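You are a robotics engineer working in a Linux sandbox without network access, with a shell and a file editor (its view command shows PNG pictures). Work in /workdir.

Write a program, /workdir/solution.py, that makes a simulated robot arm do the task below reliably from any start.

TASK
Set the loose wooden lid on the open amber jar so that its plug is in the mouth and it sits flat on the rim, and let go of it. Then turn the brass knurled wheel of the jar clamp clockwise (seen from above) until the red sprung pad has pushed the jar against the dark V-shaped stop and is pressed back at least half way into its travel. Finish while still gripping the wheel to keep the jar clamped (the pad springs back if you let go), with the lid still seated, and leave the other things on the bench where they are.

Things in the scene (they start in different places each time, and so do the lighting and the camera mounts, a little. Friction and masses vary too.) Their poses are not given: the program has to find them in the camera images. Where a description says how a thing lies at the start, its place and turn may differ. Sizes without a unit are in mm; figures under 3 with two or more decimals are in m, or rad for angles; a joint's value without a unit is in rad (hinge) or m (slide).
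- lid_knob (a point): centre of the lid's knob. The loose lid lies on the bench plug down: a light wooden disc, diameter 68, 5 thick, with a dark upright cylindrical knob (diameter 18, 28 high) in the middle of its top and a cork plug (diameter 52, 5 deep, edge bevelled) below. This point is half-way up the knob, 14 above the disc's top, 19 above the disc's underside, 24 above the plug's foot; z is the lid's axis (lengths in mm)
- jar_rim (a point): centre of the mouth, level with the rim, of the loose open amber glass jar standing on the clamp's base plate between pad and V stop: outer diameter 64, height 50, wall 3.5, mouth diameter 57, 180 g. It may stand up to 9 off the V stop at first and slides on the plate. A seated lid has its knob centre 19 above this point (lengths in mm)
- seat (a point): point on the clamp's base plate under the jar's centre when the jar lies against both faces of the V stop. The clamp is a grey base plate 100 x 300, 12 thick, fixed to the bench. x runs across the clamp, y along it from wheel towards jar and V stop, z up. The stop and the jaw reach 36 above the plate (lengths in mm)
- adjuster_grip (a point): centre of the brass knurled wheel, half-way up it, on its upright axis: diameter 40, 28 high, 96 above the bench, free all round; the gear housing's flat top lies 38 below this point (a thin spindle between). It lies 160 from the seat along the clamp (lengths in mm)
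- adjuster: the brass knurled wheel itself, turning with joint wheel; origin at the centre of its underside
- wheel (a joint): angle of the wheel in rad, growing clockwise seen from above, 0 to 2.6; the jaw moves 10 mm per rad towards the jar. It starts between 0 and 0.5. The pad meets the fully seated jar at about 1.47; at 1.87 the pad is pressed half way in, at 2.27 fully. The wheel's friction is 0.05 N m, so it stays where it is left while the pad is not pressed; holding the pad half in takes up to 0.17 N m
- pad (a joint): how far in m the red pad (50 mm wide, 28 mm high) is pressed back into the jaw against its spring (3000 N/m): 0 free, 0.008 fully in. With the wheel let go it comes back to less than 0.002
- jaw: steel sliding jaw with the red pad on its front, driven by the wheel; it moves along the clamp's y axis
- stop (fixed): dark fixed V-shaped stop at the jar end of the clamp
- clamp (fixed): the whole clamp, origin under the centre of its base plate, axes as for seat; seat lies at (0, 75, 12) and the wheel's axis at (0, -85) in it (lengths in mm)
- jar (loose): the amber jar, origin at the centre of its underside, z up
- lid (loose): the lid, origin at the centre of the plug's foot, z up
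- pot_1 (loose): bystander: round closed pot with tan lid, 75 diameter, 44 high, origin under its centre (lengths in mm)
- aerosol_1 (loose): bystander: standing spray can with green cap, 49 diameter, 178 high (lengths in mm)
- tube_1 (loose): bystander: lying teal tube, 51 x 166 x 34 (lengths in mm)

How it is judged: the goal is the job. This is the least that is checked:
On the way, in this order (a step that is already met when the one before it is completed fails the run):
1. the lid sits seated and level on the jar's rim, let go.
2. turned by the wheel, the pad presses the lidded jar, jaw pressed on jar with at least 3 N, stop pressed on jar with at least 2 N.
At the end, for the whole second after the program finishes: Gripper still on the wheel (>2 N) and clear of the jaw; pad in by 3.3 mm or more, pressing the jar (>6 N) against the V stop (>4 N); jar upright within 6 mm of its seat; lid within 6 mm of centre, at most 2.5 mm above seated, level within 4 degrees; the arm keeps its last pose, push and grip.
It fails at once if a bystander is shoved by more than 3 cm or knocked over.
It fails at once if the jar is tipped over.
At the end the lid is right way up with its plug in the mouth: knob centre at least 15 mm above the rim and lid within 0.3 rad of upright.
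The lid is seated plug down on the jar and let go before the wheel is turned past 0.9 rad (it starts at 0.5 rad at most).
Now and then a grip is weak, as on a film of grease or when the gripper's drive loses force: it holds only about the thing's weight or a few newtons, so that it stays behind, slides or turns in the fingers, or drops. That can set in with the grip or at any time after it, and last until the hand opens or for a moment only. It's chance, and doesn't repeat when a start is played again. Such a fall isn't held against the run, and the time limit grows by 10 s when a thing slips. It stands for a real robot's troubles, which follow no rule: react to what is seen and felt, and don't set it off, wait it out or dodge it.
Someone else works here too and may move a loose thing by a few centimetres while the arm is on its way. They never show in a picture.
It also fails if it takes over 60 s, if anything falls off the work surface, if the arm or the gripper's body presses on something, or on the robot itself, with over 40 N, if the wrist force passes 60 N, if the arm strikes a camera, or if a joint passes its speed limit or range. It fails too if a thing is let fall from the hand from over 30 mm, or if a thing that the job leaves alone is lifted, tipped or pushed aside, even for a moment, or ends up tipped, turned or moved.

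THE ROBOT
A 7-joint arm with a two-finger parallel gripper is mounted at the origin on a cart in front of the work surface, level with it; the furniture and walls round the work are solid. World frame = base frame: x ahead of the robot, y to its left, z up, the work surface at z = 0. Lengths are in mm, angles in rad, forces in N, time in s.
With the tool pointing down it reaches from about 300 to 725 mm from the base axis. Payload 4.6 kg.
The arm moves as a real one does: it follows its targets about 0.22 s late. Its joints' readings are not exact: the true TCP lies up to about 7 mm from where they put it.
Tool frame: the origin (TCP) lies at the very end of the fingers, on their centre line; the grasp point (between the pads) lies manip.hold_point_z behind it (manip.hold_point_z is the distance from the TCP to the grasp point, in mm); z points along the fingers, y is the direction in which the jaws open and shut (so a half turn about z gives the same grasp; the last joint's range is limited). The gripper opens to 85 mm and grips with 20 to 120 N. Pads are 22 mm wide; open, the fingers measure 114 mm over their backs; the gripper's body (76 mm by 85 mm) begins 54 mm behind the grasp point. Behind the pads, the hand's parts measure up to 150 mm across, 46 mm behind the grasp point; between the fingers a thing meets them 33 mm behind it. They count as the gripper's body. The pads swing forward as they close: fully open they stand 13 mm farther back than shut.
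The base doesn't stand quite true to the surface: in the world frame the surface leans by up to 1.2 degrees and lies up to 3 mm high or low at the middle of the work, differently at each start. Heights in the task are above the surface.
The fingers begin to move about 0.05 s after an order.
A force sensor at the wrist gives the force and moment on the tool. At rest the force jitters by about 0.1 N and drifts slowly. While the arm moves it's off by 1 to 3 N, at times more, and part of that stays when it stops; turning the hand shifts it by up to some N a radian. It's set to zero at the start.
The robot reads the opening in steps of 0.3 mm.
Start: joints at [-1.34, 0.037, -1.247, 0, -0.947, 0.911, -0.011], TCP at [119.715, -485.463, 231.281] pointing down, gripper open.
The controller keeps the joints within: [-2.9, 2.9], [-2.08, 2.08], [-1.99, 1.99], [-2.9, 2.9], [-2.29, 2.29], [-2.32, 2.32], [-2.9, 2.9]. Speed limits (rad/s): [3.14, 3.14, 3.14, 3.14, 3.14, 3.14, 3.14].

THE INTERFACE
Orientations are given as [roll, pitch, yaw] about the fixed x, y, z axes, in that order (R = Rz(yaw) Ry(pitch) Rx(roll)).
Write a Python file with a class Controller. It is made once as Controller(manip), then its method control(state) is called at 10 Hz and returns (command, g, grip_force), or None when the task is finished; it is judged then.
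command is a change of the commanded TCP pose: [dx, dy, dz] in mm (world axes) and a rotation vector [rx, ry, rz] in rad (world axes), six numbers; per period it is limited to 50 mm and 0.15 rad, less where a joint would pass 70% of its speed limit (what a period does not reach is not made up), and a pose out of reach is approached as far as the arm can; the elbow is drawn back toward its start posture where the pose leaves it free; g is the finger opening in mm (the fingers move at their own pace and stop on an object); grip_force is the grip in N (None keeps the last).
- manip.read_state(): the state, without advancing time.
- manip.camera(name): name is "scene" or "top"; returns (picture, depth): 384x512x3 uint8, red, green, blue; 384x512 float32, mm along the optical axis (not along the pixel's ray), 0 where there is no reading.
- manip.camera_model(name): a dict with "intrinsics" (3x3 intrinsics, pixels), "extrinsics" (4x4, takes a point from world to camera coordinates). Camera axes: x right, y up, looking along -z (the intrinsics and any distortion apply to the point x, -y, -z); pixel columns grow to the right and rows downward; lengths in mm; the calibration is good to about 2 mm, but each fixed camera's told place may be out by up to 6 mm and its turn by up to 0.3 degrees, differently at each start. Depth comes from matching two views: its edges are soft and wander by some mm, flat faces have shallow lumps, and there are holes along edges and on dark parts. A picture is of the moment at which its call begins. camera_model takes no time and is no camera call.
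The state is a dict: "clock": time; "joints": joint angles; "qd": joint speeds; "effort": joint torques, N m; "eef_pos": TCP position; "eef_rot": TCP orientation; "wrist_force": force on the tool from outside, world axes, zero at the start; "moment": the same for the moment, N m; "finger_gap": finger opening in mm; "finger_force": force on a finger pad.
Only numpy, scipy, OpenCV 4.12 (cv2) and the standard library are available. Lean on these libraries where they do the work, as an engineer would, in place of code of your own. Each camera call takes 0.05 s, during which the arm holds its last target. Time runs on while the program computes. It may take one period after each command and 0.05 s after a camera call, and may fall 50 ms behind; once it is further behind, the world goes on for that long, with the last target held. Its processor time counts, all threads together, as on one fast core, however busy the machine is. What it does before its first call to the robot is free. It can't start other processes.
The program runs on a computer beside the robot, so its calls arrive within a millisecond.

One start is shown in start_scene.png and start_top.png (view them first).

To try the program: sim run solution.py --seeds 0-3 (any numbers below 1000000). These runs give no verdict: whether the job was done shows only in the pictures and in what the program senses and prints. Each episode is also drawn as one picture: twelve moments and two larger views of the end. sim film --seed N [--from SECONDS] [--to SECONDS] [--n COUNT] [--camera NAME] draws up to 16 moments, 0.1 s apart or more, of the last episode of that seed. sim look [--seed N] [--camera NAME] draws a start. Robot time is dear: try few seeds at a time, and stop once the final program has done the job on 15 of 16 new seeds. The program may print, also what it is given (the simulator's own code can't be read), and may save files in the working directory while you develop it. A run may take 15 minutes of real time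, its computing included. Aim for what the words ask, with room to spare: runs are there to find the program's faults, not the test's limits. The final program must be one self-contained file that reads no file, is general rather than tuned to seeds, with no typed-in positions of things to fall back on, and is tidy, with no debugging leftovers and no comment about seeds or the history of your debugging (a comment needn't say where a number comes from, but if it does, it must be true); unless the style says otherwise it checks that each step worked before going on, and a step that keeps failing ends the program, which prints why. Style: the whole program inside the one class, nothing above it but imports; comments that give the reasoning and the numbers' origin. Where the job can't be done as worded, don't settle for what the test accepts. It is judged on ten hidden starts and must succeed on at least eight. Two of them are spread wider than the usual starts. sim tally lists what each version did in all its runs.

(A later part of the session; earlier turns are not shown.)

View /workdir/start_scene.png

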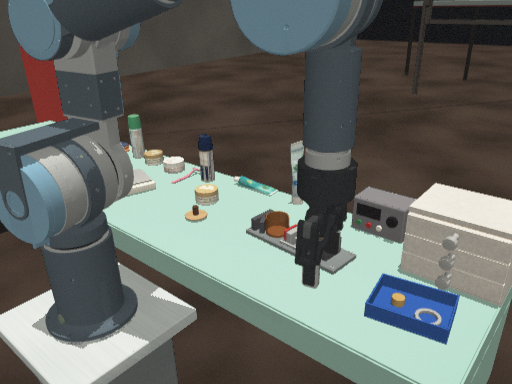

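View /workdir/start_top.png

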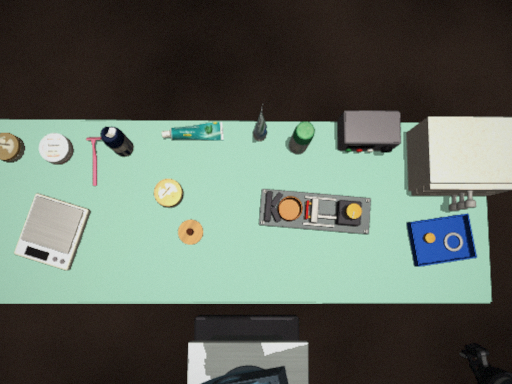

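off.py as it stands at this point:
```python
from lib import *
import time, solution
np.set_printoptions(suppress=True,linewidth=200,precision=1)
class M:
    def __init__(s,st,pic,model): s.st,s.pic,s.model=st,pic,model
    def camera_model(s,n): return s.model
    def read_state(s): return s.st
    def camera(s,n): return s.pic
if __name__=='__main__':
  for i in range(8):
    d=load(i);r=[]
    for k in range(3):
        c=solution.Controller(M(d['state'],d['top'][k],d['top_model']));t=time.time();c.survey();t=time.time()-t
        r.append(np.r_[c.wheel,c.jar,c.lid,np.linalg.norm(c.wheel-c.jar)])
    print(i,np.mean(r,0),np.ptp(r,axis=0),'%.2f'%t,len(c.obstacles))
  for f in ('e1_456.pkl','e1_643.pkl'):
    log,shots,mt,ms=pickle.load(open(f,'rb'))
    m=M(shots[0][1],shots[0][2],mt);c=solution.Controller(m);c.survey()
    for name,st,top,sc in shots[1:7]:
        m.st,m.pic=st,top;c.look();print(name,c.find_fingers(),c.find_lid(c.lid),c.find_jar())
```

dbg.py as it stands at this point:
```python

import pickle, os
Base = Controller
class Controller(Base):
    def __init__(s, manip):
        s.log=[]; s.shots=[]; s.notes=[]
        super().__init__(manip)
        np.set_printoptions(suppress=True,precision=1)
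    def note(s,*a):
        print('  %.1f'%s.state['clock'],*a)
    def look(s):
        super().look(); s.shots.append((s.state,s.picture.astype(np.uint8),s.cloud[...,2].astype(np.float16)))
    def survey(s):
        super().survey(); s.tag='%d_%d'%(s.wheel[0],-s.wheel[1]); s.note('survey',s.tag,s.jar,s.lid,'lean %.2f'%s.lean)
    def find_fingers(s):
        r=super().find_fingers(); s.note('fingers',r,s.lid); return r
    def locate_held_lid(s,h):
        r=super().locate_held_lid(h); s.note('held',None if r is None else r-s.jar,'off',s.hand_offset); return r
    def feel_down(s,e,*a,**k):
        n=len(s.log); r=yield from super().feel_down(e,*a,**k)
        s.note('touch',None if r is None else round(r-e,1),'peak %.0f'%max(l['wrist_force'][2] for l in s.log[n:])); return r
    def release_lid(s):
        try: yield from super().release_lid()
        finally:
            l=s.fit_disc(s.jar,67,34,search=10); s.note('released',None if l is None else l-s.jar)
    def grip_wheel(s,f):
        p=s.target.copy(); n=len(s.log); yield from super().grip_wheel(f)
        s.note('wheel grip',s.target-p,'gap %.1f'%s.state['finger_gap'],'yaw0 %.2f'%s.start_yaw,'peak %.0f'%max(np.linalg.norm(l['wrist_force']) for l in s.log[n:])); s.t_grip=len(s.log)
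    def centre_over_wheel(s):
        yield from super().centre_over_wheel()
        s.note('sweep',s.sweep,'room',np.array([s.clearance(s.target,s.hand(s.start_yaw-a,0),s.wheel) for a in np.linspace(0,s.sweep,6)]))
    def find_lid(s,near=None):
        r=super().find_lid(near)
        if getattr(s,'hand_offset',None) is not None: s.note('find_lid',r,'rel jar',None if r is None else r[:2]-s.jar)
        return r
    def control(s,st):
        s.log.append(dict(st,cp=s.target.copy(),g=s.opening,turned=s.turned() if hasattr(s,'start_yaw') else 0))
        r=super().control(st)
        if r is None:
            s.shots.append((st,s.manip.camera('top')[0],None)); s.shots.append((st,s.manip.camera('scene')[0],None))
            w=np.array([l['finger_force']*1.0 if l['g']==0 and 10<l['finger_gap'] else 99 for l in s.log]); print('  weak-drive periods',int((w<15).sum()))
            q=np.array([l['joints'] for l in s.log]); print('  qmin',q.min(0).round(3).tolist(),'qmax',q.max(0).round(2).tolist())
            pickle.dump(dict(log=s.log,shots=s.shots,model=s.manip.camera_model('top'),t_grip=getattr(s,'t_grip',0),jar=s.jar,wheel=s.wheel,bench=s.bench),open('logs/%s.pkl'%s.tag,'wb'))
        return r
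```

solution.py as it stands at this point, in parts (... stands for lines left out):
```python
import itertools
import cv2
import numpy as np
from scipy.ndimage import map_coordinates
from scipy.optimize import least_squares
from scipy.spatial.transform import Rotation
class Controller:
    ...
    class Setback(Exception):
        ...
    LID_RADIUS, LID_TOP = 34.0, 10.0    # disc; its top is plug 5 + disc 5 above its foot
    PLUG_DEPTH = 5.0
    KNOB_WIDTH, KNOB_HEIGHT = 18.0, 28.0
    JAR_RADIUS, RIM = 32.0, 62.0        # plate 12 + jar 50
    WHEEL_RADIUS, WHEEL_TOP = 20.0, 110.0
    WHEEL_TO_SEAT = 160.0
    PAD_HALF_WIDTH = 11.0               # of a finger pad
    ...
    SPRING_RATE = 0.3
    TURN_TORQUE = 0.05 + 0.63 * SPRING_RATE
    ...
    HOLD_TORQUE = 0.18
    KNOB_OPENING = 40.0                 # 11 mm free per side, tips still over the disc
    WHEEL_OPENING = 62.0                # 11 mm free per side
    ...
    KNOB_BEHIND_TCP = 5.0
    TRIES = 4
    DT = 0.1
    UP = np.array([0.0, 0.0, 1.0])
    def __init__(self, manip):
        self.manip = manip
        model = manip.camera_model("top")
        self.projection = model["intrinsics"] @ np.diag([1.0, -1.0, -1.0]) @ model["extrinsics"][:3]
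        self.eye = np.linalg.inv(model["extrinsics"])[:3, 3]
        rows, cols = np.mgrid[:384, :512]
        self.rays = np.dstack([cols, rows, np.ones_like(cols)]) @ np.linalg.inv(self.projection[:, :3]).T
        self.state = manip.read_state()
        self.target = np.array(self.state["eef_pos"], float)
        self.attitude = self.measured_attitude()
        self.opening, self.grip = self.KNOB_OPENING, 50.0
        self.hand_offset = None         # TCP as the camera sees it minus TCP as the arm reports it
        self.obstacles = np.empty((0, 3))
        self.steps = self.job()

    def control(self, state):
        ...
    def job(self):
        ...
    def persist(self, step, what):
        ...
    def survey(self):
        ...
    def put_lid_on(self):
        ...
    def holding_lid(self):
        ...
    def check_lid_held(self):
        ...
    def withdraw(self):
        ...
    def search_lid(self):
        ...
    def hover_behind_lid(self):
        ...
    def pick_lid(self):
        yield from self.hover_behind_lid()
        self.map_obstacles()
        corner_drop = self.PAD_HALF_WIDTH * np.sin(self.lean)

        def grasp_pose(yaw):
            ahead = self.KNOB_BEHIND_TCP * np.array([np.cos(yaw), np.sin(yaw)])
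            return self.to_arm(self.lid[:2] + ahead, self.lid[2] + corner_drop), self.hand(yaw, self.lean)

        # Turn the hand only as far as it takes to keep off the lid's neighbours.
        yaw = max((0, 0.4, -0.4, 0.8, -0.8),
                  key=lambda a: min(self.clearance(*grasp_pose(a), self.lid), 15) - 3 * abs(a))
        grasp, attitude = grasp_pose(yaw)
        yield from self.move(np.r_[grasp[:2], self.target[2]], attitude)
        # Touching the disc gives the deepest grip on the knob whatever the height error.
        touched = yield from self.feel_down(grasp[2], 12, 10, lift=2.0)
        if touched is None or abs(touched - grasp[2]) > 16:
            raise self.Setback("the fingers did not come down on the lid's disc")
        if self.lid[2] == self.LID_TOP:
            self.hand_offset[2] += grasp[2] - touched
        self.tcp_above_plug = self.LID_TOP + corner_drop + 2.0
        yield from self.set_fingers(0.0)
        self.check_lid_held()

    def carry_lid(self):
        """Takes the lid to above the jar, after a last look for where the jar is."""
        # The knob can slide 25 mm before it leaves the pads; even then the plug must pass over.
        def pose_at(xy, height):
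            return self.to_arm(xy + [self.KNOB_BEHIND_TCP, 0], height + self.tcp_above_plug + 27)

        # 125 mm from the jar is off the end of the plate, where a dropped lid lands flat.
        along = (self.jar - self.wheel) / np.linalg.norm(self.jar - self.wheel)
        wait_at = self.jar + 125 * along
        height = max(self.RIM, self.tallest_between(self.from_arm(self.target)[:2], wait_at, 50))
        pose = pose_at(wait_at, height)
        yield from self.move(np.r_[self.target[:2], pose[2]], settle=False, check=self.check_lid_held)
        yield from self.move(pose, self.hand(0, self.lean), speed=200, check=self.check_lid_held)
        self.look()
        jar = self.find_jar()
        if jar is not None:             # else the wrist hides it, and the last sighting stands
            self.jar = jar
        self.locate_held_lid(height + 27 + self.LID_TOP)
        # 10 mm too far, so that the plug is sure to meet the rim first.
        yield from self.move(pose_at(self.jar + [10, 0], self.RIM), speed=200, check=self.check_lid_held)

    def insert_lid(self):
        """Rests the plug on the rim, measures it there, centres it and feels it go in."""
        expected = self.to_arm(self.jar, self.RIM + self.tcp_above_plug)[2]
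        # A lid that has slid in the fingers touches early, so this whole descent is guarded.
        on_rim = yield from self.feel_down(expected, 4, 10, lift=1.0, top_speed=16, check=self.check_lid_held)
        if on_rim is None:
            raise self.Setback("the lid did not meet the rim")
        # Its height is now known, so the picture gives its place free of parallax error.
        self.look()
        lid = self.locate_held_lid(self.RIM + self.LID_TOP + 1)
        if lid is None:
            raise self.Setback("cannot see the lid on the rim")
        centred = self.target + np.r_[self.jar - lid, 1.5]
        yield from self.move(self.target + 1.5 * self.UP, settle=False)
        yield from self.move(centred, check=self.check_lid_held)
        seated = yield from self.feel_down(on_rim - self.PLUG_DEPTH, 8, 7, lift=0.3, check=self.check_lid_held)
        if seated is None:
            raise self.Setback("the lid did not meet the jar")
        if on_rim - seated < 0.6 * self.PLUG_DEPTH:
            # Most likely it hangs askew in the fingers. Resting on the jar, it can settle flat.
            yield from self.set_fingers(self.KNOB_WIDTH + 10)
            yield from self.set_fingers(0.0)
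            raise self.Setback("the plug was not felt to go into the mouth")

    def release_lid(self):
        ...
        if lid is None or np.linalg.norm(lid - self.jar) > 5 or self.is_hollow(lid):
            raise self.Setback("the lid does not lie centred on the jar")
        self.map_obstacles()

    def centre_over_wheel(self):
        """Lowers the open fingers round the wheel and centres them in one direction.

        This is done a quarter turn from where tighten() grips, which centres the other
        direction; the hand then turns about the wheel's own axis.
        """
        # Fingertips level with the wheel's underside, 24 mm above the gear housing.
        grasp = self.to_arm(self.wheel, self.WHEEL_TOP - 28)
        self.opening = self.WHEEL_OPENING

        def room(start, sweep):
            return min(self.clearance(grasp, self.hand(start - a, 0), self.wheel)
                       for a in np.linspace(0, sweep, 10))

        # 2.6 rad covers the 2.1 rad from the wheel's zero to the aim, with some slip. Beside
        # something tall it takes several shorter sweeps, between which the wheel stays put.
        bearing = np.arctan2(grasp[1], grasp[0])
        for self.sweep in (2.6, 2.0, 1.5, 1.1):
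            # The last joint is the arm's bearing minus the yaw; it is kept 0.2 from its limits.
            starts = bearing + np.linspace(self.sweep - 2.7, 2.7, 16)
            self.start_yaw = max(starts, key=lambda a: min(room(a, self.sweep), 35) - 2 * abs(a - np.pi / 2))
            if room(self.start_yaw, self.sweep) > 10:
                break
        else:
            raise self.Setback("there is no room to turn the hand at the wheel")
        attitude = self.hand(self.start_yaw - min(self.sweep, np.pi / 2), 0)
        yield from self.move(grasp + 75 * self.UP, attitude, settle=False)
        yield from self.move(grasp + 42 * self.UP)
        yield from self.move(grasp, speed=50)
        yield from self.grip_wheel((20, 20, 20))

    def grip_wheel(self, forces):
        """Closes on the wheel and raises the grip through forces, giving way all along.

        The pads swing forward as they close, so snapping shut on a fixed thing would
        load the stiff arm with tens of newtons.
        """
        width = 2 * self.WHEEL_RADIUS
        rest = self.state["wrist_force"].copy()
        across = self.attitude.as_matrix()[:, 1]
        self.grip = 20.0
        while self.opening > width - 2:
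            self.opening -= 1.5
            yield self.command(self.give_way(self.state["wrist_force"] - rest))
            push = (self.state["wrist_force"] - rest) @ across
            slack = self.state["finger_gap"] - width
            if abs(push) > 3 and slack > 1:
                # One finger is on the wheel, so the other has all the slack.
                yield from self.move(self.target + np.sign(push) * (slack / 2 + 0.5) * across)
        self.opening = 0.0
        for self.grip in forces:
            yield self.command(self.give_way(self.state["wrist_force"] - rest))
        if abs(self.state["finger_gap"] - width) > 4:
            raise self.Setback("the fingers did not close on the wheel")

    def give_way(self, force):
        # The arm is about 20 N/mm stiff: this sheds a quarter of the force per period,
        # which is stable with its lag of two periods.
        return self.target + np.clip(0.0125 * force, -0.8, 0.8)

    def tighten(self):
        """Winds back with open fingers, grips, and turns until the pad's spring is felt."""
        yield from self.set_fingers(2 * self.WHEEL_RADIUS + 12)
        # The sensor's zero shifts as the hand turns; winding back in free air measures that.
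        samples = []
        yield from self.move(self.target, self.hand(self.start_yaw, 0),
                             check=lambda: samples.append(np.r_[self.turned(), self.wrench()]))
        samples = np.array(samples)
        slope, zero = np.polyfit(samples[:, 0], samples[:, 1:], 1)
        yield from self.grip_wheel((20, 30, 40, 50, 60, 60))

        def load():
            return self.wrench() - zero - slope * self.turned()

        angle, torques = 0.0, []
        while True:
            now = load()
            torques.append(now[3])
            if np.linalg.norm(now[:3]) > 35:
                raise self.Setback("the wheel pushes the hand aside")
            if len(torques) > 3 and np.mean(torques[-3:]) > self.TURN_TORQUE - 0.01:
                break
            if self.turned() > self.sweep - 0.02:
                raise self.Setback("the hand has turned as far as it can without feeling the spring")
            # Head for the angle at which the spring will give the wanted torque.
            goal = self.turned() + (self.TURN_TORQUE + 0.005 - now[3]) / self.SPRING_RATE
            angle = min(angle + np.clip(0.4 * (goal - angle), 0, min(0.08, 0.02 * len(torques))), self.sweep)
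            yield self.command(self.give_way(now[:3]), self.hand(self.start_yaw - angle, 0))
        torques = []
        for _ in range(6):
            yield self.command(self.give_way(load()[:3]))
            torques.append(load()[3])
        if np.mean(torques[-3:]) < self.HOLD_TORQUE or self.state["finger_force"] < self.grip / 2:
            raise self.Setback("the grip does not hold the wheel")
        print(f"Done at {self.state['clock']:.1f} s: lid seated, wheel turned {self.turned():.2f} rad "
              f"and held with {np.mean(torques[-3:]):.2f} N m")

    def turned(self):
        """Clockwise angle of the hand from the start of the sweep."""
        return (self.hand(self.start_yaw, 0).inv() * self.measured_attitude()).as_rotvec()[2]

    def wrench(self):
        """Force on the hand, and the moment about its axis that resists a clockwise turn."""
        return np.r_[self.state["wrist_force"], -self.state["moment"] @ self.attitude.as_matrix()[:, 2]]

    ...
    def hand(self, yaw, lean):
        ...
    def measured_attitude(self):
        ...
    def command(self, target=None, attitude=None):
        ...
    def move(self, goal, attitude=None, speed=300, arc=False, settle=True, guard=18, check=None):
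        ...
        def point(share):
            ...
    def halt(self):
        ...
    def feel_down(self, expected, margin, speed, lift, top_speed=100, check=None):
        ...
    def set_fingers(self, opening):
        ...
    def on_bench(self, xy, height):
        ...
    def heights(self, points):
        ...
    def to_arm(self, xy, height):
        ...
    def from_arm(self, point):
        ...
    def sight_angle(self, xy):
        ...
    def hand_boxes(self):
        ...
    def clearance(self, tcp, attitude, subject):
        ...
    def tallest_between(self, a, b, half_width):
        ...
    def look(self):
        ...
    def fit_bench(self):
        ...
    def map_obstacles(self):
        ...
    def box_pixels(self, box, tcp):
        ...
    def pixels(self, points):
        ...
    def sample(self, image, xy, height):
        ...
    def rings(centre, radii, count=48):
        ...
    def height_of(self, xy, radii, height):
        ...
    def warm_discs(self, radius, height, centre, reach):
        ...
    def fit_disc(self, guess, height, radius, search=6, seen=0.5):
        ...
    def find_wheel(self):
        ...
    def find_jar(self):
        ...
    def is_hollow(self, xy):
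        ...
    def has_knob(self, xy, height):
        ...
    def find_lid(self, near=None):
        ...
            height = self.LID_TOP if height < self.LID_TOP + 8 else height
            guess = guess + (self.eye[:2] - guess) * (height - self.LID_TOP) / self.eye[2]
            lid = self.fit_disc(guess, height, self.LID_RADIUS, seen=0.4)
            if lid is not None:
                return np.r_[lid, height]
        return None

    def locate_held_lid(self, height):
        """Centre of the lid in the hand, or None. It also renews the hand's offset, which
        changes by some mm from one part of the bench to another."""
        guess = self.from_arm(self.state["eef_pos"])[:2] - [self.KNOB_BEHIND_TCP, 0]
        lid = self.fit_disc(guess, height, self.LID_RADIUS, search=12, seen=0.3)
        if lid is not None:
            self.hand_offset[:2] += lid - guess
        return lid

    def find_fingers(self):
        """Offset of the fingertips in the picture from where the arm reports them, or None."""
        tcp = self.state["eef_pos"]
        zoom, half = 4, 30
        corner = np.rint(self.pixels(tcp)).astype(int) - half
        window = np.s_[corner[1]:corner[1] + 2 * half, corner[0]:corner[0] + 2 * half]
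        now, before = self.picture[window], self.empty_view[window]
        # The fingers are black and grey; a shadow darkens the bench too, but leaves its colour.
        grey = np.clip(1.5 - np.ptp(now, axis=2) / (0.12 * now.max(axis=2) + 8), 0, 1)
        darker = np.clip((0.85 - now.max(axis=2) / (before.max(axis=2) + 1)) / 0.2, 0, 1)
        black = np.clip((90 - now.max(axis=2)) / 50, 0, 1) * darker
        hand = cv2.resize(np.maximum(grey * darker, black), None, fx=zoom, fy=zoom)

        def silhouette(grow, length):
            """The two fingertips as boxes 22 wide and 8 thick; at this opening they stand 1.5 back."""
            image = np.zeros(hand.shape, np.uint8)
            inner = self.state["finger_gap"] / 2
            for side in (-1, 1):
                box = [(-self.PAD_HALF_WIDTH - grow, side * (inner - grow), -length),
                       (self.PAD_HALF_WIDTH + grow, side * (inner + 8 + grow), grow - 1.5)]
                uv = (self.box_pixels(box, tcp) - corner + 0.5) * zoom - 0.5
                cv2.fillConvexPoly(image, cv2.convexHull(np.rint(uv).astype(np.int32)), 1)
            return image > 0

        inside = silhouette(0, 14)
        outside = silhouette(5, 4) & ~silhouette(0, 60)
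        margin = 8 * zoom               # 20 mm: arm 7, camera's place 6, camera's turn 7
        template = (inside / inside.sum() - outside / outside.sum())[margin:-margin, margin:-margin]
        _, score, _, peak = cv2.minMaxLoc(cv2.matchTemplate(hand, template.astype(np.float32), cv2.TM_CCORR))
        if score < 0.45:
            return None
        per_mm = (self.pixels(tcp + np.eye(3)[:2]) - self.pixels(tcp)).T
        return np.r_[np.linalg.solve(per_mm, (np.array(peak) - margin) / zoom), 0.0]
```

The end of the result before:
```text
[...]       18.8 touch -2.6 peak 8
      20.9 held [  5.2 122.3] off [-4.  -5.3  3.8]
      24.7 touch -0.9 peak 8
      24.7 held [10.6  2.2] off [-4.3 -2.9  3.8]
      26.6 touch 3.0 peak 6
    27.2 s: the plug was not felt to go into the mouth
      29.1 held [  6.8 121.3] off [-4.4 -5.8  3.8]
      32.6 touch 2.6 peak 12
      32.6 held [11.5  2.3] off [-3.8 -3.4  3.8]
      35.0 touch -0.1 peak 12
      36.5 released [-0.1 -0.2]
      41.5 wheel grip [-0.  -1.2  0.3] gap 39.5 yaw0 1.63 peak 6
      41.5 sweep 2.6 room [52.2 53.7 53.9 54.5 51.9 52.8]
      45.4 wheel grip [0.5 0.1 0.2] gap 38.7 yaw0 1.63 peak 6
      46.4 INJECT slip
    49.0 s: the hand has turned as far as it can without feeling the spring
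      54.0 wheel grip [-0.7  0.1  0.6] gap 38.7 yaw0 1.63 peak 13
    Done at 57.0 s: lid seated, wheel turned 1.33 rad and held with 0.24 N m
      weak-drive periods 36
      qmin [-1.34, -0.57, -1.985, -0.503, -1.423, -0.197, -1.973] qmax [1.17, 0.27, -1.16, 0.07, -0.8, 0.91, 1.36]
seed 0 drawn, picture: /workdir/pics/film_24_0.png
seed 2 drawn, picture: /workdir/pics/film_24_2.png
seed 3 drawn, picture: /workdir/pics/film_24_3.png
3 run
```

```bash
cd /workdir; python3 - <<'E'
s=open('solution.py').read()
def rep(a,b):
    global s
    assert s.count(a)==1,(s.count(a),a)
    s=s.replace(a,b)
def between(a,b,new):
    global s
    i=s.index(a);j=s.index(b,i);s=s[:i]+new+s[j:]
between('    def locate_held_lid','    def find_fingers','''    def locate_held_lid(self, height):
        """Centre of the lid in the hand (yaw 0), or None.

        The jaws centre the knob in y, so there the lid renews the hand's offset, which changes
        by some mm across the bench. In x it only shows where on the pads the knob is held.
        """
        guess = self.from_arm(self.state["eef_pos"])[:2] - self.tcp_from_plug[:2]
        lid = self.fit_disc(guess, height, self.LID_RADIUS, search=12, seen=0.3)
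        if lid is not None:
            self.tcp_from_plug[0] -= lid[0] - guess[0]
            self.hand_offset[1] += lid[1] - guess[1]
        return lid

''')
rep("self.tcp_above_plug = self.LID_TOP + corner_drop + 2.0","self.tcp_from_plug = np.array([self.KNOB_BEHIND_TCP, 0, self.LID_TOP + corner_drop + 2.0])")
between('        # The knob can slide 25','        # 125 mm from','''        # The knob can slide up to 26 mm before it leaves the pads; even then the plug must pass over.
        spare = 27.0
''')
rep('''        height = max(self.RIM, self.tallest_between(self.from_arm(self.target)[:2], wait_at, 50))
        pose = pose_at(wait_at, height)
''','''        height = spare + max(self.RIM, self.tallest_between(self.from_arm(self.target)[:2], wait_at, 50))
        pose = self.to_arm(wait_at, height) + self.tcp_from_plug
''')
rep("height + 27 + self.LID_TOP","height + self.LID_TOP")
rep('''        yield from self.move(pose_at(self.jar + [10, 0], self.RIM), speed=200, check=self.check_lid_held)''','''        pose = self.to_arm(self.jar + [10, 0], self.RIM + spare) + self.tcp_from_plug
        yield from self.move(pose, speed=200, check=self.check_lid_held)''')
rep("self.to_arm(self.jar, self.RIM + self.tcp_above_plug)[2]","self.to_arm(self.jar, self.RIM)[2] + self.tcp_from_plug[2]")
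between('        for self.sweep in','        yield from self.move(grasp + 75','''        for sweep in (2.6, 2.0, 1.5, 1.1):
            # The last joint is the arm's bearing minus the yaw; it is kept 0.2 from its limits.
            starts = bearing + np.linspace(sweep - 2.7, 2.7, 16)
            # Given room enough, prefer the start that needs the least turning to get to.
            start = max(starts, key=lambda a: min(room(a, sweep), 35) - 2 * abs(a - np.pi / 2))
            if room(start, sweep) > 10:
                break
        else:
            raise self.Setback("there is no room to turn the hand at the wheel")
        self.start_yaw, self.sweep = start, sweep
        attitude = self.hand(start - min(sweep, 1.75), 0)
''')
rep("This is done a quarter turn","This is done about a quarter turn")
rep('''        for self.grip in forces:
''','''        for force in forces:
            self.grip = force
''')
between('        samples = []\n','        yield from self.grip_wheel((20, 30','''        yield from self.move(self.target, self.hand(self.start_yaw, 0),
                             check=lambda: self.free_air.append(np.r_[self.turned(), self.wrench()]))
        samples = np.array(self.free_air)
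        slope, zero = np.polyfit(samples[:, 0], samples[:, 1:], 1)
''')
rep('''        self.obstacles = np.empty((0, 3))
''','''        self.obstacles = np.empty((0, 3))
        self.free_air = []              # (angle, force, moment) with open fingers round the wheel
''')
between('        def load():','    def turned(self)','''        def load():
            wrench = self.wrench() - zero - slope * self.turned()
            if np.linalg.norm(wrench[:3]) > 35:
                raise self.Setback("the wheel pushes the hand aside")
            if self.state["finger_force"] < self.grip / 2:
                raise self.Setback("the grip on the wheel has gone weak")
            return wrench[:3], wrench[3]

        angle, torques = 0.0, []
        # The moment jitters by about 0.007 N m, so three readings are averaged.
        while len(torques) < 3 or np.mean(torques[-3:]) < self.TURN_TORQUE - 0.01:
            if self.turned() > self.sweep - 0.02:
                raise self.Setback("the hand has turned as far as it can without feeling the spring")
            force, torque = load()
            torques.append(torque)
            # Head for the angle at which the spring will give the wanted torque, at up to 0.8 rad/s.
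            goal = self.turned() + (self.TURN_TORQUE + 0.005 - torque) / self.SPRING_RATE
            angle = min(angle + np.clip(0.4 * (goal - angle), 0, min(0.08, 0.02 * len(torques))), self.sweep)
            yield self.command(self.give_way(force), self.hand(self.start_yaw - angle, 0))
        for _ in range(6):
            force, torque = load()
            torques.append(torque)
            yield self.command(self.give_way(force))
        held = np.mean(torques[-3:])
        if held < self.HOLD_TORQUE:
            raise self.Setback("the wheel turned back in the fingers")
        print(f"Done at {self.state['clock']:.1f} s: lid seated, wheel held with {held:.2f} N m")

''')
open('solution.py','w').write(s)
d=open('dbg.py').read()
d=d.replace("'off',s.hand_offset)","'off',s.hand_offset,'inhand %.1f'%s.tcp_from_plug[0])").replace("print('  qmin'","print('  turned %.2f qmin'%(s.log[-1]['turned'])").replace("l['g']==0 and 10<l['finger_gap']","l['g']==0 and (15<l['finger_gap']<18.5 or 37<l['finger_gap']<40.2)")
open('dbg.py','w').write(d)
E
cat solution.py
```

```text
import itertools

import cv2
import numpy as np
from scipy.ndimage import map_coordinates
from scipy.optimize import least_squares
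from scipy.spatial.transform import Rotation


class Controller:
    """Seats the lid on the jar, then clamps the jar by turning the wheel.

    The plug has 2.5 mm of play in the mouth, while camera and arm together can be
    out by more than 10 mm. So the lid is held with the hand leaning back, which
    lets the top camera see fingers, lid and jar, and only differences within that
    one camera are trusted. Heights are felt with the wrist sensor, as are the
    wheel's axis and the pad's spring.

    Every step is a generator that yields one command per period. Units are mm, rad,
    N and s; moments are in N m. A "height" is measured from the bench.
    """

    class Setback(Exception):
        """A step did not work; the text says why."""

    # Sizes from the task description.
    LID_RADIUS, LID_TOP = 34.0, 10.0    # disc; its top is plug 5 + disc 5 above its foot
    PLUG_DEPTH = 5.0
    KNOB_WIDTH, KNOB_HEIGHT = 18.0, 28.0
    JAR_RADIUS, RIM = 32.0, 62.0        # plate 12 + jar 50
    WHEEL_RADIUS, WHEEL_TOP = 20.0, 110.0
    WHEEL_TO_SEAT = 160.0
    PAD_HALF_WIDTH = 11.0               # of a finger pad

    # The sprung pad loads the wheel with 3000 N/m * (0.01 m/rad)^2 = 0.3 N m/rad. The aim is
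    # 6.3 mm of its 8 mm, between "half in" and its end stop: 0.63 rad of spring on top of
    # the wheel's 0.05 N m of friction.
    SPRING_RATE = 0.3
    TURN_TORQUE = 0.05 + 0.63 * SPRING_RATE
    # At rest the friction's share may fade; more than the 0.17 N m of "half in" must remain.
    HOLD_TORQUE = 0.18

    KNOB_OPENING = 40.0                 # 11 mm free per side, tips still over the disc
    WHEEL_OPENING = 62.0                # 11 mm free per side
    # With the hand leaning back the pad's lowest corner is behind the TCP, and the knob
    # has its longest line of contact there.
    KNOB_BEHIND_TCP = 5.0
    TRIES = 4
    DT = 0.1
    UP = np.array([0.0, 0.0, 1.0])

    def __init__(self, manip):
        self.manip = manip
        model = manip.camera_model("top")
        self.projection = model["intrinsics"] @ np.diag([1.0, -1.0, -1.0]) @ model["extrinsics"][:3]
        self.eye = np.linalg.inv(model["extrinsics"])[:3, 3]
        rows, cols = np.mgrid[:384, :512]
        self.rays = np.dstack([cols, rows, np.ones_like(cols)]) @ np.linalg.inv(self.projection[:, :3]).T
        self.state = manip.read_state()
        self.target = np.array(self.state["eef_pos"], float)
        self.attitude = self.measured_attitude()
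        self.opening, self.grip = self.KNOB_OPENING, 50.0
        self.hand_offset = None         # TCP as the camera sees it minus TCP as the arm reports it
        self.obstacles = np.empty((0, 3))
        self.free_air = []              # (angle, force, moment) with open fingers round the wheel
        self.steps = self.job()

    def control(self, state):
        self.state = state
        try:
            return next(self.steps, None)
        except self.Setback as reason:
            print(f"Giving up at {state['clock']:.1f} s: {reason}")
            return None

    # ------------------------------------------------------------------ the job

    def job(self):
        self.survey()
        yield from self.persist(self.put_lid_on, "seat the lid")
        yield from self.centre_over_wheel()
        yield from self.persist(self.tighten, "clamp the jar")

    def persist(self, step, what):
        for _ in range(self.TRIES):
            try:
                yield from step()
                return
            except self.Setback as reason:
                print(f"{self.state['clock']:.1f} s: {reason}")
        raise self.Setback(f"could not {what} in {self.TRIES} tries")

    def survey(self):
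        """Finds the bench, wheel, jar and lid while the arm is still out of the picture."""
        self.look()
        self.fit_bench()
        self.map_obstacles()
        self.empty_view = self.picture
        self.wheel = self.find_wheel()
        self.jar = None if self.wheel is None else self.find_jar()
        if self.jar is None:
            raise self.Setback("cannot see the clamp's wheel with the jar beside it")
        self.lid = self.find_lid()
        if self.lid is None:
            raise self.Setback("cannot see the lid")
        # 0.36 rad off the line of sight uncovers the lid's far half; much more lean would
        # fold the elbow to its limit when the jar is near the base.
        self.lean = np.clip(self.sight_angle(self.jar) + 0.36, 0.36, 0.55)

    def put_lid_on(self):
        if not self.holding_lid():
            if self.hand_offset is not None:
                yield from self.search_lid()
            yield from self.pick_lid()
        yield from self.carry_lid()
        yield from self.insert_lid()
        yield from self.release_lid()

    def holding_lid(self):
        return self.opening == 0 and abs(self.state["finger_gap"] - self.KNOB_WIDTH) < 8

    def check_lid_held(self):
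        if not self.holding_lid():
            raise self.Setback("the lid is not in the fingers")

    def withdraw(self):
        """Opens, backs off upwards, higher than the clamp, and looks at what was under the hand."""
        yield from self.set_fingers(self.KNOB_OPENING)
        yield from self.move(np.r_[self.target[:2] - [45, 0], max(self.target[2], 150.0)])
        self.look()

    def search_lid(self):
        """Finds a lid that was lost, swinging the arm out of the picture if it hides it."""
        yield from self.withdraw()
        lid = self.find_lid()
        if lid is None:
            # The wrist's motors stick out to the right, so the arm goes that way.
            bearing = np.arctan2(self.wheel[1], self.wheel[0]) - 0.3
            aside = np.array([500 * np.cos(bearing), 500 * np.sin(bearing), 230.0])
            yield from self.move(aside, self.hand(0, self.lean), arc=True)
            self.look()
            lid = self.find_lid()
        if lid is None:
            raise self.Setback("cannot see a lid lying knob up")
        self.lid = lid

    def hover_behind_lid(self):
        """Brings the fingertips to where the camera sees both them and the lid as it lies now."""
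        for attempt in range(self.TRIES):
            # Until they have been seen, the fingers lean more, to come clear of the wrist in the picture.
            lean = np.clip(0.42 + 1.3 * self.sight_angle(self.lid), 0.42, 0.68) + 0.07 * attempt
            attitude = self.hand(0, lean if self.hand_offset is None else self.lean)
            # 22 mm above the knob leaves room for the 12 mm by which heights can be out.
            hover = self.to_arm(self.lid[:2] - [28, 0], self.lid[2] + self.KNOB_HEIGHT + 22)
            while self.clearance(hover, attitude, self.lid) < 15:
                hover[2] += 10
            if np.linalg.norm(hover[:2] - self.target[:2]) > 60:
                above = np.r_[hover[:2], max(hover[2], min(self.target[2], 190.0))]
                yield from self.move(above, attitude, arc=True, settle=False)
            yield from self.move(hover, attitude)
            self.look()
            lid = self.find_lid(near=self.lid)
            if lid is None:
                yield from self.search_lid()
                continue
            moved, self.lid = np.linalg.norm(lid[:2] - self.lid[:2]), lid
            if self.hand_offset is None:
                self.hand_offset = self.find_fingers()
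            if self.hand_offset is not None and moved < 45:
                return
        raise self.Setback("cannot see the lid and the fingers together")

    def pick_lid(self):
        yield from self.hover_behind_lid()
        self.map_obstacles()
        corner_drop = self.PAD_HALF_WIDTH * np.sin(self.lean)

        def grasp_pose(yaw):
            ahead = self.KNOB_BEHIND_TCP * np.array([np.cos(yaw), np.sin(yaw)])
            return self.to_arm(self.lid[:2] + ahead, self.lid[2] + corner_drop), self.hand(yaw, self.lean)

        # Turn the hand only as far as it takes to keep off the lid's neighbours.
        yaw = max((0, 0.4, -0.4, 0.8, -0.8),
                  key=lambda a: min(self.clearance(*grasp_pose(a), self.lid), 15) - 3 * abs(a))
        grasp, attitude = grasp_pose(yaw)
        yield from self.move(np.r_[grasp[:2], self.target[2]], attitude)
        # Touching the disc gives the deepest grip on the knob whatever the height error.
        touched = yield from self.feel_down(grasp[2], 12, 10, lift=2.0)
        if touched is None or abs(touched - grasp[2]) > 16:
            raise self.Setback("the fingers did not come down on the lid's disc")
        if self.lid[2] == self.LID_TOP:
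            self.hand_offset[2] += grasp[2] - touched
        self.tcp_from_plug = np.array([self.KNOB_BEHIND_TCP, 0, self.LID_TOP + corner_drop + 2.0])
        yield from self.set_fingers(0.0)
        self.check_lid_held()

    def carry_lid(self):
        """Takes the lid to above the jar, after a last look for where the jar is."""
        # The knob can slide up to 26 mm before it leaves the pads; even then the plug must pass over.
        spare = 27.0
        # 125 mm from the jar is off the end of the plate, where a dropped lid lands flat.
        along = (self.jar - self.wheel) / np.linalg.norm(self.jar - self.wheel)
        wait_at = self.jar + 125 * along
        height = spare + max(self.RIM, self.tallest_between(self.from_arm(self.target)[:2], wait_at, 50))
        pose = self.to_arm(wait_at, height) + self.tcp_from_plug
        yield from self.move(np.r_[self.target[:2], pose[2]], settle=False, check=self.check_lid_held)
        yield from self.move(pose, self.hand(0, self.lean), speed=200, check=self.check_lid_held)
        self.look()
        jar = self.find_jar()
        if jar is not None:             # else the wrist hides it, and the last sighting stands
            self.jar = jar
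        self.locate_held_lid(height + self.LID_TOP)
        # 10 mm too far, so that the plug is sure to meet the rim first.
        pose = self.to_arm(self.jar + [10, 0], self.RIM + spare) + self.tcp_from_plug
        yield from self.move(pose, speed=200, check=self.check_lid_held)

    def insert_lid(self):
        """Rests the plug on the rim, measures it there, centres it and feels it go in."""
        expected = self.to_arm(self.jar, self.RIM)[2] + self.tcp_from_plug[2]
        # A lid that has slid in the fingers touches early, so this whole descent is guarded.
        on_rim = yield from self.feel_down(expected, 4, 10, lift=1.0, top_speed=16, check=self.check_lid_held)
        if on_rim is None:
            raise self.Setback("the lid did not meet the rim")
        # Its height is now known, so the picture gives its place free of parallax error.
        self.look()
        lid = self.locate_held_lid(self.RIM + self.LID_TOP + 1)
        if lid is None:
            raise self.Setback("cannot see the lid on the rim")
        centred = self.target + np.r_[self.jar - lid, 1.5]
        yield from self.move(self.target + 1.5 * self.UP, settle=False)
        yield from self.move(centred, check=self.check_lid_held)
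        seated = yield from self.feel_down(on_rim - self.PLUG_DEPTH, 8, 7, lift=0.3, check=self.check_lid_held)
        if seated is None:
            raise self.Setback("the lid did not meet the jar")
        if on_rim - seated < 0.6 * self.PLUG_DEPTH:
            # Most likely it hangs askew in the fingers. Resting on the jar, it can settle flat.
            yield from self.set_fingers(self.KNOB_WIDTH + 10)
            yield from self.set_fingers(0.0)
            raise self.Setback("the plug was not felt to go into the mouth")

    def release_lid(self):
        yield from self.withdraw()
        lid = self.fit_disc(self.jar, self.RIM + self.LID_TOP - self.PLUG_DEPTH, self.LID_RADIUS, search=10)
        # 2.5 mm of play, and as much again for the jar sliding as the plug's bevel went in.
        if lid is None or np.linalg.norm(lid - self.jar) > 5 or self.is_hollow(lid):
            raise self.Setback("the lid does not lie centred on the jar")
        self.map_obstacles()

    def centre_over_wheel(self):
        """Lowers the open fingers round the wheel and centres them in one direction.

        This is done about a quarter turn from where tighten() grips, which centres the other
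        direction; the hand then turns about the wheel's own axis.
        """
        # Fingertips level with the wheel's underside, 24 mm above the gear housing.
        grasp = self.to_arm(self.wheel, self.WHEEL_TOP - 28)
        self.opening = self.WHEEL_OPENING

        def room(start, sweep):
            return min(self.clearance(grasp, self.hand(start - a, 0), self.wheel)
                       for a in np.linspace(0, sweep, 10))

        # 2.6 rad covers the 2.1 rad from the wheel's zero to the aim, with some slip. Beside
        # something tall it takes several shorter sweeps, between which the wheel stays put.
        bearing = np.arctan2(grasp[1], grasp[0])
        for sweep in (2.6, 2.0, 1.5, 1.1):
            # The last joint is the arm's bearing minus the yaw; it is kept 0.2 from its limits.
            starts = bearing + np.linspace(sweep - 2.7, 2.7, 16)
            # Given room enough, prefer the start that needs the least turning to get to.
            start = max(starts, key=lambda a: min(room(a, sweep), 35) - 2 * abs(a - np.pi / 2))
            if room(start, sweep) > 10:
                break
        else:
            raise self.Setback("there is no room to turn the hand at the wheel")
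        self.start_yaw, self.sweep = start, sweep
        attitude = self.hand(start - min(sweep, 1.75), 0)
        yield from self.move(grasp + 75 * self.UP, attitude, settle=False)
        yield from self.move(grasp + 42 * self.UP)
        yield from self.move(grasp, speed=50)
        yield from self.grip_wheel((20, 20, 20))

    def grip_wheel(self, forces):
        """Closes on the wheel and raises the grip through forces, giving way all along.

        The pads swing forward as they close, so snapping shut on a fixed thing would
        load the stiff arm with tens of newtons.
        """
        width = 2 * self.WHEEL_RADIUS
        rest = self.state["wrist_force"].copy()
        across = self.attitude.as_matrix()[:, 1]
        self.grip = 20.0
        while self.opening > width - 2:
            self.opening -= 1.5
            yield self.command(self.give_way(self.state["wrist_force"] - rest))
            push = (self.state["wrist_force"] - rest) @ across
            slack = self.state["finger_gap"] - width
            if abs(push) > 3 and slack > 1:
                # One finger is on the wheel, so the other has all the slack.
                yield from self.move(self.target + np.sign(push) * (slack / 2 + 0.5) * across)
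        self.opening = 0.0
        for force in forces:
            self.grip = force
            yield self.command(self.give_way(self.state["wrist_force"] - rest))
< truncated lines 304-413 >
...tate["eef_pos"] + 1.0 * self.UP
        for _ in range(4):
            way = here - self.target
            yield self.command(self.target + way * min(1, 40 / max(np.linalg.norm(way), 1)))

    def feel_down(self, expected, margin, speed, lift, top_speed=100, check=None):
        """Descends until touch and backs off by lift. Returns the TCP's z at touch, or None.

        From margin above the expected z it creeps at speed, because the stiff arm adds
        about 2 N per period for each mm/s.
        """
        rest = self.state["wrist_force"][2]
        while self.target[2] > expected - margin - 8:
            pace = np.clip(4 * (self.target[2] - expected - margin), speed, top_speed)
            yield self.command(self.target - pace * self.DT * self.UP)
            if self.state["wrist_force"][2] - rest > 3:
                touched = self.state["eef_pos"][2]
                yield self.command(np.r_[self.target[:2], touched + lift])
                yield self.command()
                yield self.command()
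                return touched
            if check:
                check()
        return None

    def set_fingers(self, opening):
        """Orders an opening and waits until the fingers have stopped."""
        self.opening = opening
        for i in range(15):
            before = self.state["finger_gap"]
            yield self.command()
            if i > 0 and abs(self.state["finger_gap"] - before) < 0.5:
                return

    # ----------------------------------------------------------------- geometry

    def on_bench(self, xy, height):
        """The point at a height above the bench, in the world as the camera sees it."""
        xy = np.asarray(xy, float)
        return np.concatenate([xy, (xy @ self.bench[:2] + self.bench[2] + height)[..., None]], axis=-1)

    def heights(self, points):
        return points[:, 2] - self.on_bench(points[:, :2], 0)[:, 2]

    def to_arm(self, xy, height):
        return self.on_bench(xy, height) - (0 if self.hand_offset is None else self.hand_offset)

    def from_arm(self, point):
        return point + (0 if self.hand_offset is None else self.hand_offset)

    def sight_angle(self, xy):
        """How far the camera's line of sight to a place leans away from the robot."""
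        return np.arctan2(xy[0] - self.eye[0], self.eye[2])

    def hand_boxes(self):
        """Fingers, linkage and body as (lowest, highest) corners in the tool frame."""
        half_gap = max(self.opening, self.KNOB_WIDTH) / 2
        sizes = ((11, half_gap + 15, -42, 0), (20, 64 + half_gap / 4, -115, -42), (45, 45, -400, -72))
        return [np.array([(-x, -y, back), (x, y, front)]) for x, y, back, front in sizes]

    def clearance(self, tcp, attitude, subject):
        """Room round the hand, not counting the thing at subject that it is reaching for."""
        away = np.linalg.norm(self.obstacles[:, :2] - subject[:2], axis=1)
        points = self.obstacles[(away > 45) & (away < 220)]
        local = (points - self.from_arm(tcp)) @ attitude.as_matrix()
        return min(np.linalg.norm(local - np.clip(local, *box), axis=1).min(initial=np.inf)
                   for box in self.hand_boxes())

    def tallest_between(self, a, b, half_width):
        share = np.clip((self.obstacles[:, :2] - a) @ (b - a) / max((b - a) @ (b - a), 1), 0, 1)
        near = np.linalg.norm(self.obstacles[:, :2] - a - share[:, None] * (b - a), axis=1) < half_width
        return self.heights(self.obstacles[near]).max(initial=0)

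    # --------------------------------------------------------------- perception

    def look(self):
        self.state = self.manip.read_state()
        picture, depth = self.manip.camera("top")
        self.picture = picture.astype(np.float32)
        self.cloud = self.eye + self.rays * np.where(depth > 0, depth, np.nan)[..., None]
        red, green, blue = cv2.split(self.picture)
        # Wood, amber and brass are redder and greener than blue; the red pad is not.
        self.warmth = np.minimum(red - blue, 3 * (green - blue))
        # Divided by brightness, this is the same in light and shadow.
        self.hue = self.warmth / (red + green + blue + 30)

    def fit_bench(self):
        points, hue = self.cloud[::4, ::4].reshape(-1, 3), self.hue[::4, ::4].ravel()
        # Within reach, the bench's lean and offset keep it within 30 mm of z = 0.
        keep = (abs(points[:, 2]) < 30) & (points[:, 0] > 300) & (np.linalg.norm(points, axis=1) < 900)
        points, hue = points[keep], hue[keep]
        terms = np.c_[points[:, :2], np.ones(len(points))]
        flat = np.ones(len(points), bool)
        for tolerance in (12, 8, 6, 6):
            self.bench = np.linalg.lstsq(terms[flat], points[flat, 2], rcond=None)[0]
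            flat = abs(terms @ self.bench - points[:, 2]) < tolerance
        self.bench_tilt = Rotation.from_rotvec([self.bench[1], -self.bench[0], 0])
        # The light's tint shifts all hues alike. In sample pictures grey parts were about
        # 0.05 warmer than the bench, and the lid, the palest thing sought, about 0.2.
        self.warm_above = np.median(hue[flat]) + 0.11

    def map_obstacles(self):
        """Adds what stands on the bench in this picture, leaving out the arm and its soft edges."""
        arm = (self.cloud[..., 2] > 250).astype(np.uint8)
        for box in self.hand_boxes():
            corners = self.box_pixels(box, self.from_arm(self.state["eef_pos"]))
            cv2.fillConvexPoly(arm, cv2.convexHull(np.rint(corners).astype(np.int32)), 1)
        points = self.cloud[::2, ::2][cv2.dilate(arm, np.ones((15, 15), np.uint8))[::2, ::2] == 0]
        self.obstacles = np.vstack([self.obstacles, points[(points[:, 2] > 25) & (points[:, 0] > 280)]])

    def box_pixels(self, box, tcp):
        """Where the corners of a box in the tool frame appear in the picture."""
        corners = np.array(list(itertools.product(*np.transpose(box))))
        return self.pixels(tcp + self.measured_attitude().apply(corners))

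    def pixels(self, points):
        seen = points @ self.projection[:, :3].T + self.projection[:, 3]
        return seen[..., :2] / seen[..., 2:]

    def sample(self, image, xy, height):
        """Values of an image at places on a plane parallel to the bench."""
        uv = self.pixels(self.on_bench(xy, height))
        return map_coordinates(image, [uv[..., 1], uv[..., 0]], order=1, mode="nearest")

    @staticmethod
    def rings(centre, radii, count=48):
        """Points on circles, indexed [direction, radius]."""
        angles = np.linspace(0, 2 * np.pi, count, endpoint=False)
        return centre + np.c_[np.cos(angles), np.sin(angles)][:, None] * np.asarray(radii)[None, :, None]

    def height_of(self, xy, radii, height):
        """Measured height of what is seen on circles round xy on the plane at height."""
        uv = np.rint(self.pixels(self.on_bench(self.rings(xy, radii), height))).astype(int).reshape(-1, 2)
        points = self.cloud[uv[:, 1].clip(0, 383), uv[:, 0].clip(0, 511)]
        points = points[np.isfinite(points[:, 2])]
        return np.median(self.heights(points)) if len(points) else np.nan

    def warm_discs(self, radius, height, centre, reach):
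        """Rough centres of warm-coloured discs of a radius within reach of centre, best first."""
        cell = 2.5                      # about a pixel
        ticks = np.arange(-reach - radius - 10, reach + radius + 10, cell)
        grid = np.dstack(np.meshgrid(ticks, ticks)) + centre
        warm = (self.sample(self.hue, grid, height) > self.warm_above).astype(np.float32)
        span = np.arange(-int(radius / cell) - 4, int(radius / cell) + 5) * cell
        r = np.hypot(*np.meshgrid(span, span))
        inside, outside = r < radius, (r > radius + 1) & (r < radius + 9)
        score = cv2.filter2D(warm, -1, inside / inside.sum() - outside / outside.sum())
        found = []
        while score.max() > 0.4 and len(found) < 8:
            row, col = np.unravel_index(score.argmax(), score.shape)
            found.append(grid[row, col])
            cv2.circle(score, (int(col), int(row)), int(radius / cell), 0, -1)
        return found

    def fit_disc(self, guess, height, radius, search=6, seen=0.5):
        """Centre of a warm disc to a fraction of a pixel, or None if too little of its edge shows."""
        ticks = np.arange(-search, search + 0.1, 2.0)
        centres = np.dstack(np.meshgrid(ticks, ticks)).reshape(-1, 2) + guess
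        band = self.sample(self.warmth, centres[:, None, None] + self.rings(0, [radius - 2, radius + 2]), height)
        centre = centres[np.clip(band[..., 0] - band[..., 1], 0, 60).sum(axis=1).argmax()]
        radii = radius + np.arange(-6, 6.01, 0.25)
        for _ in range(2):
            spokes = self.rings(centre, radii, 72)
            values = self.sample(self.warmth, spokes, height)
            # The edge is where warmth falls most over 3 mm, about a pixel.
            fall = values[:, :-12] - values[:, 12:]
            best = fall.argmax(axis=1)
            sharp = (fall.max(axis=1) > 20) & (best > 0) & (best < fall.shape[1] - 1)
            edge = spokes[np.arange(len(spokes)), best + 6][sharp]
            if len(edge) < seen * len(spokes):
                return None
            fit = least_squares(lambda c: np.linalg.norm(edge - c, axis=1) - radius, centre,
                                loss="cauchy", f_scale=0.8)
            centre = fit.x
        return centre if np.sum(abs(fit.fun) < 1.5) >= seen * len(spokes) else None

    def find_wheel(self):
        # The arm reaches 725 mm, so nothing it has to handle lies outside this square.
        for guess in self.warm_discs(self.WHEEL_RADIUS, self.WHEEL_TOP, np.array([350.0, 0.0]), 560):
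            if abs(self.height_of(guess, [4, 8, 12], self.WHEEL_TOP) - self.WHEEL_TOP) < 15:
                wheel = self.fit_disc(guess, self.WHEEL_TOP, self.WHEEL_RADIUS)
                if wheel is not None:
                    return wheel
        return None

    def find_jar(self):
        """The jar is the hollow warm disc at the seat's distance from the wheel."""
        for guess in self.warm_discs(self.JAR_RADIUS, self.RIM, self.wheel, self.WHEEL_TO_SEAT + 15):
            if abs(np.linalg.norm(guess - self.wheel) - self.WHEEL_TO_SEAT) < 25 and self.is_hollow(guess):
                jar = self.fit_disc(guess, self.RIM, self.JAR_RADIUS, search=8, seen=0.4)
                if jar is not None:
                    return jar
        return None

    def is_hollow(self, xy):
        # Soft depth shows the jar's thin rim only 10 to 20 mm above its floor (sample pictures).
        return self.height_of(xy, [28, 31], self.RIM) > self.height_of(xy, [4, 8, 12], self.RIM) + 3

    def has_knob(self, xy, height):
        """Whether a disc has a dark brown spot near its middle; the gripper is dark but grey."""
        middle = self.rings(xy, [1, 3, 5, 7, 9])
        red = self.picture[..., 0]
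        disc = np.percentile(self.sample(red, self.rings(xy, [22, 26]), height), 70)
        # In sample pictures the knob had under 0.4 of the disc's brightness.
        spot = (self.sample(red, middle, height) < 0.55 * disc) \
            & (self.sample(self.hue, middle, height) > self.warm_above - 0.04)
        return spot.mean() > 0.25

    def find_lid(self, near=None):
        """(x, y, height of the disc's top) of the lid, or None."""
        centre, reach = (np.array([350.0, 0.0]), 560) if near is None else (near[:2], 70)
        for guess in self.warm_discs(self.LID_RADIUS, self.LID_TOP, centre, reach):
            if not self.has_knob(guess, self.LID_TOP):
                continue
            # Depth is lumpy by about 5 mm: it only tells whether the lid lies on something.
            height = self.height_of(guess, [18, 22], self.LID_TOP)
            in_jar = np.linalg.norm(guess - self.jar) < 20 and height < self.RIM - 20
            if in_jar or not -10 < height < self.RIM + 25:
                continue
            height = self.LID_TOP if height < self.LID_TOP + 8 else height
            guess = guess + (self.eye[:2] - guess) * (height - self.LID_TOP) / self.eye[2]
            lid = self.fit_disc(guess, height, self.LID_RADIUS, seen=0.4)
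            if lid is not None:
                return np.r_[lid, height]
        return None

    def locate_held_lid(self, height):
        """Centre of the lid in the hand (yaw 0), or None.

        The jaws centre the knob in y, so there the lid renews the hand's offset, which changes
        by some mm across the bench. In x it only shows where on the pads the knob is held.
        """
        guess = self.from_arm(self.state["eef_pos"])[:2] - self.tcp_from_plug[:2]
        lid = self.fit_disc(guess, height, self.LID_RADIUS, search=12, seen=0.3)
        if lid is not None:
            self.tcp_from_plug[0] -= lid[0] - guess[0]
            self.hand_offset[1] += lid[1] - guess[1]
        return lid

    def find_fingers(self):
        """Offset of the fingertips in the picture from where the arm reports them, or None."""
        tcp = self.state["eef_pos"]
        zoom, half = 4, 30
        corner = np.rint(self.pixels(tcp)).astype(int) - half
        window = np.s_[corner[1]:corner[1] + 2 * half, corner[0]:corner[0] + 2 * half]
        now, before = self.picture[window], self.empty_view[window]
        # The fingers are black and grey; a shadow darkens the bench too, but leaves its colour.
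        grey = np.clip(1.5 - np.ptp(now, axis=2) / (0.12 * now.max(axis=2) + 8), 0, 1)
        darker = np.clip((0.85 - now.max(axis=2) / (before.max(axis=2) + 1)) / 0.2, 0, 1)
        black = np.clip((90 - now.max(axis=2)) / 50, 0, 1) * darker
        hand = cv2.resize(np.maximum(grey * darker, black), None, fx=zoom, fy=zoom)

        def silhouette(grow, length):
            """The two fingertips as boxes 22 wide and 8 thick; at this opening they stand 1.5 back."""
            image = np.zeros(hand.shape, np.uint8)
            inner = self.state["finger_gap"] / 2
            for side in (-1, 1):
                box = [(-self.PAD_HALF_WIDTH - grow, side * (inner - grow), -length),
                       (self.PAD_HALF_WIDTH + grow, side * (inner + 8 + grow), grow - 1.5)]
                uv = (self.box_pixels(box, tcp) - corner + 0.5) * zoom - 0.5
                cv2.fillConvexPoly(image, cv2.convexHull(np.rint(uv).astype(np.int32)), 1)
            return image > 0

        inside = silhouette(0, 14)
        outside = silhouette(5, 4) & ~silhouette(0, 60)
        margin = 8 * zoom               # 20 mm: arm 7, camera's place 6, camera's turn 7
        template = (inside / inside.sum() - outside / outside.sum())[margin:-margin, margin:-margin]
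        _, score, _, peak = cv2.minMaxLoc(cv2.matchTemplate(hand, template.astype(np.float32), cv2.TM_CCORR))
        if score < 0.45:
            return None
        per_mm = (self.pixels(tcp + np.eye(3)[:2]) - self.pixels(tcp)).T
        return np.r_[np.linalg.solve(per_mm, (np.array(peak) - margin) / zoom), 0.0]
```

```bash
cd /workdir; python3 - <<'E'
s=open('solution.py').read()
def rep(a,b):
    global s
    assert s.count(a)==1,(s.count(a),a)
    s=s.replace(a,b)
rep('''        self.obstacles = np.empty((0, 3))
''','''        self.tcp_from_plug = None       # TCP relative to the plug's foot, once the lid has been gripped
        self.obstacles = np.empty((0, 3))
''')
rep('''        if self.lid[2] == self.LID_TOP:
''','''        if self.tcp_from_plug is None:  # the lid is still on the bench, so its height is exact
''')
rep('''            height = self.LID_TOP if height < self.LID_TOP + 8 else height
''','''            if self.tcp_from_plug is None or height < self.LID_TOP + 8:
                height = self.LID_TOP
''')
rep("it only tells whether the lid lies on something.","it only tells whether a dropped lid lies on something.")
rep("        yield from self.centre_over_wheel()\n","        yield from self.persist(self.centre_over_wheel, \"get the fingers round the wheel\")\n")
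rep('''        # 0.36 rad off the line of sight uncovers the lid's far half; much more lean would
        # fold the elbow to its limit when the jar is near the base.''','''        # 0.36 rad off the line of sight uncovers the lid's far half; much more lean would
        # take the wrist closer to the base than the elbow can fold.''')
rep('''        From margin above the expected z it creeps at speed, because the stiff arm adds
        about 2 N per period for each mm/s.''','''        From margin above the expected z it creeps at speed, because at about 20 N/mm the
        arm adds 2 N per period for each mm/s. The 3 N that count as touch are ten times
        the jitter measured in a slow descent.''')
rep('''        # The arm is about 20 N/mm stiff: this sheds a quarter of the force per period,
        # which is stable with its lag of two periods.''','''        # The arm measured about 20 N/mm stiff against the bench: this sheds a quarter of
        # the force per period, which is stable with its lag of two periods.''')
rep('''        """Fingers, linkage and body as (lowest, highest) corners in the tool frame."""''','''        """Fingers, linkage and body as (lowest, highest) corners in the tool frame.

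        Fully open these are the stated 114 mm over the fingers and 150 mm over the linkage.
        """''')
rep('''        # The light's tint shifts all hues alike. In sample pictures grey parts were about
        # 0.05 warmer than the bench, and the lid, the palest thing sought, about 0.2.''','''        # The light's tint shifts all hues alike. In sample pictures grey parts were about 0.05
        # warmer than the bench, and the lid, the palest thing sought, about 0.2 warmer.''')
open('solution.py','w').write(s)
E
python3 off.py | head -3; sim run solution.py --seeds 100-103
```

```text
0 [ 509.9 -152.4  510.5   -0.5  456.5  370.2   10.   151.9] [0.  0.  0.1 0.1 0.  0.1 0.  0.1] 0.26 4438
1 [ 498.4 -133.7  528.9   20.9  644.3  200.6   10.   157.5] [0.  0.  0.  0.1 0.1 0.1 0.  0.1] 0.27 4395
2 [ 503.  -262.5  561.2 -115.4  609.5  166.6   10.   158.1] [0.1 0.1 0.2 0.2 0.  0.  0.  0.1] 0.25 4573
seed 100: ran (33.02 s, 0.07 s of it while the program computed)
  peaks (forces smoothed over 0.04 s; joint_speed as a share of its limit): {'wrist_N': 21.51, 'joint_speed': 0.43}
  printed:
    Done at 31.7 s: lid seated, wheel held with 0.23 N m
seed 101: ran (32.37 s, 0.12 s of it while the program computed)
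  peaks (forces smoothed over 0.04 s; joint_speed as a share of its limit): {'wrist_N': 20.68, 'joint_speed': 0.47}
  printed:
    Done at 31.1 s: lid seated, wheel held with 0.26 N m
seed 102: ran (33.35 s)
  peaks (forces smoothed over 0.04 s; joint_speed as a share of its limit): {'wrist_N': 26.31, 'joint_speed': 0.47}; upsets: ['lid was moved 26 mm at 2.1 s']
  printed:
    Done at 32.0 s: lid seated, wheel held with 0.24 N m
seed 103: ran (32.21 s, 0.06 s of it while the program computed)
  peaks (forces smoothed over 0.04 s; joint_speed as a share of its limit): {'wrist_N': 14.15, 'joint_speed': 0.43}; upsets: ['lid was moved 18 mm at 2.4 s']
  printed:
    Done at 30.9 s: lid seated, wheel held with 0.24 N m
seed 100 drawn, picture: /workdir/pics/film_28_100.png
seed 101 drawn, picture: /workdir/pics/film_28_101.png
seed 102 drawn, picture: /workdir/pics/film_28_102.png
seed 103 drawn, picture: /workdir/pics/film_28_103.png
4 run
```

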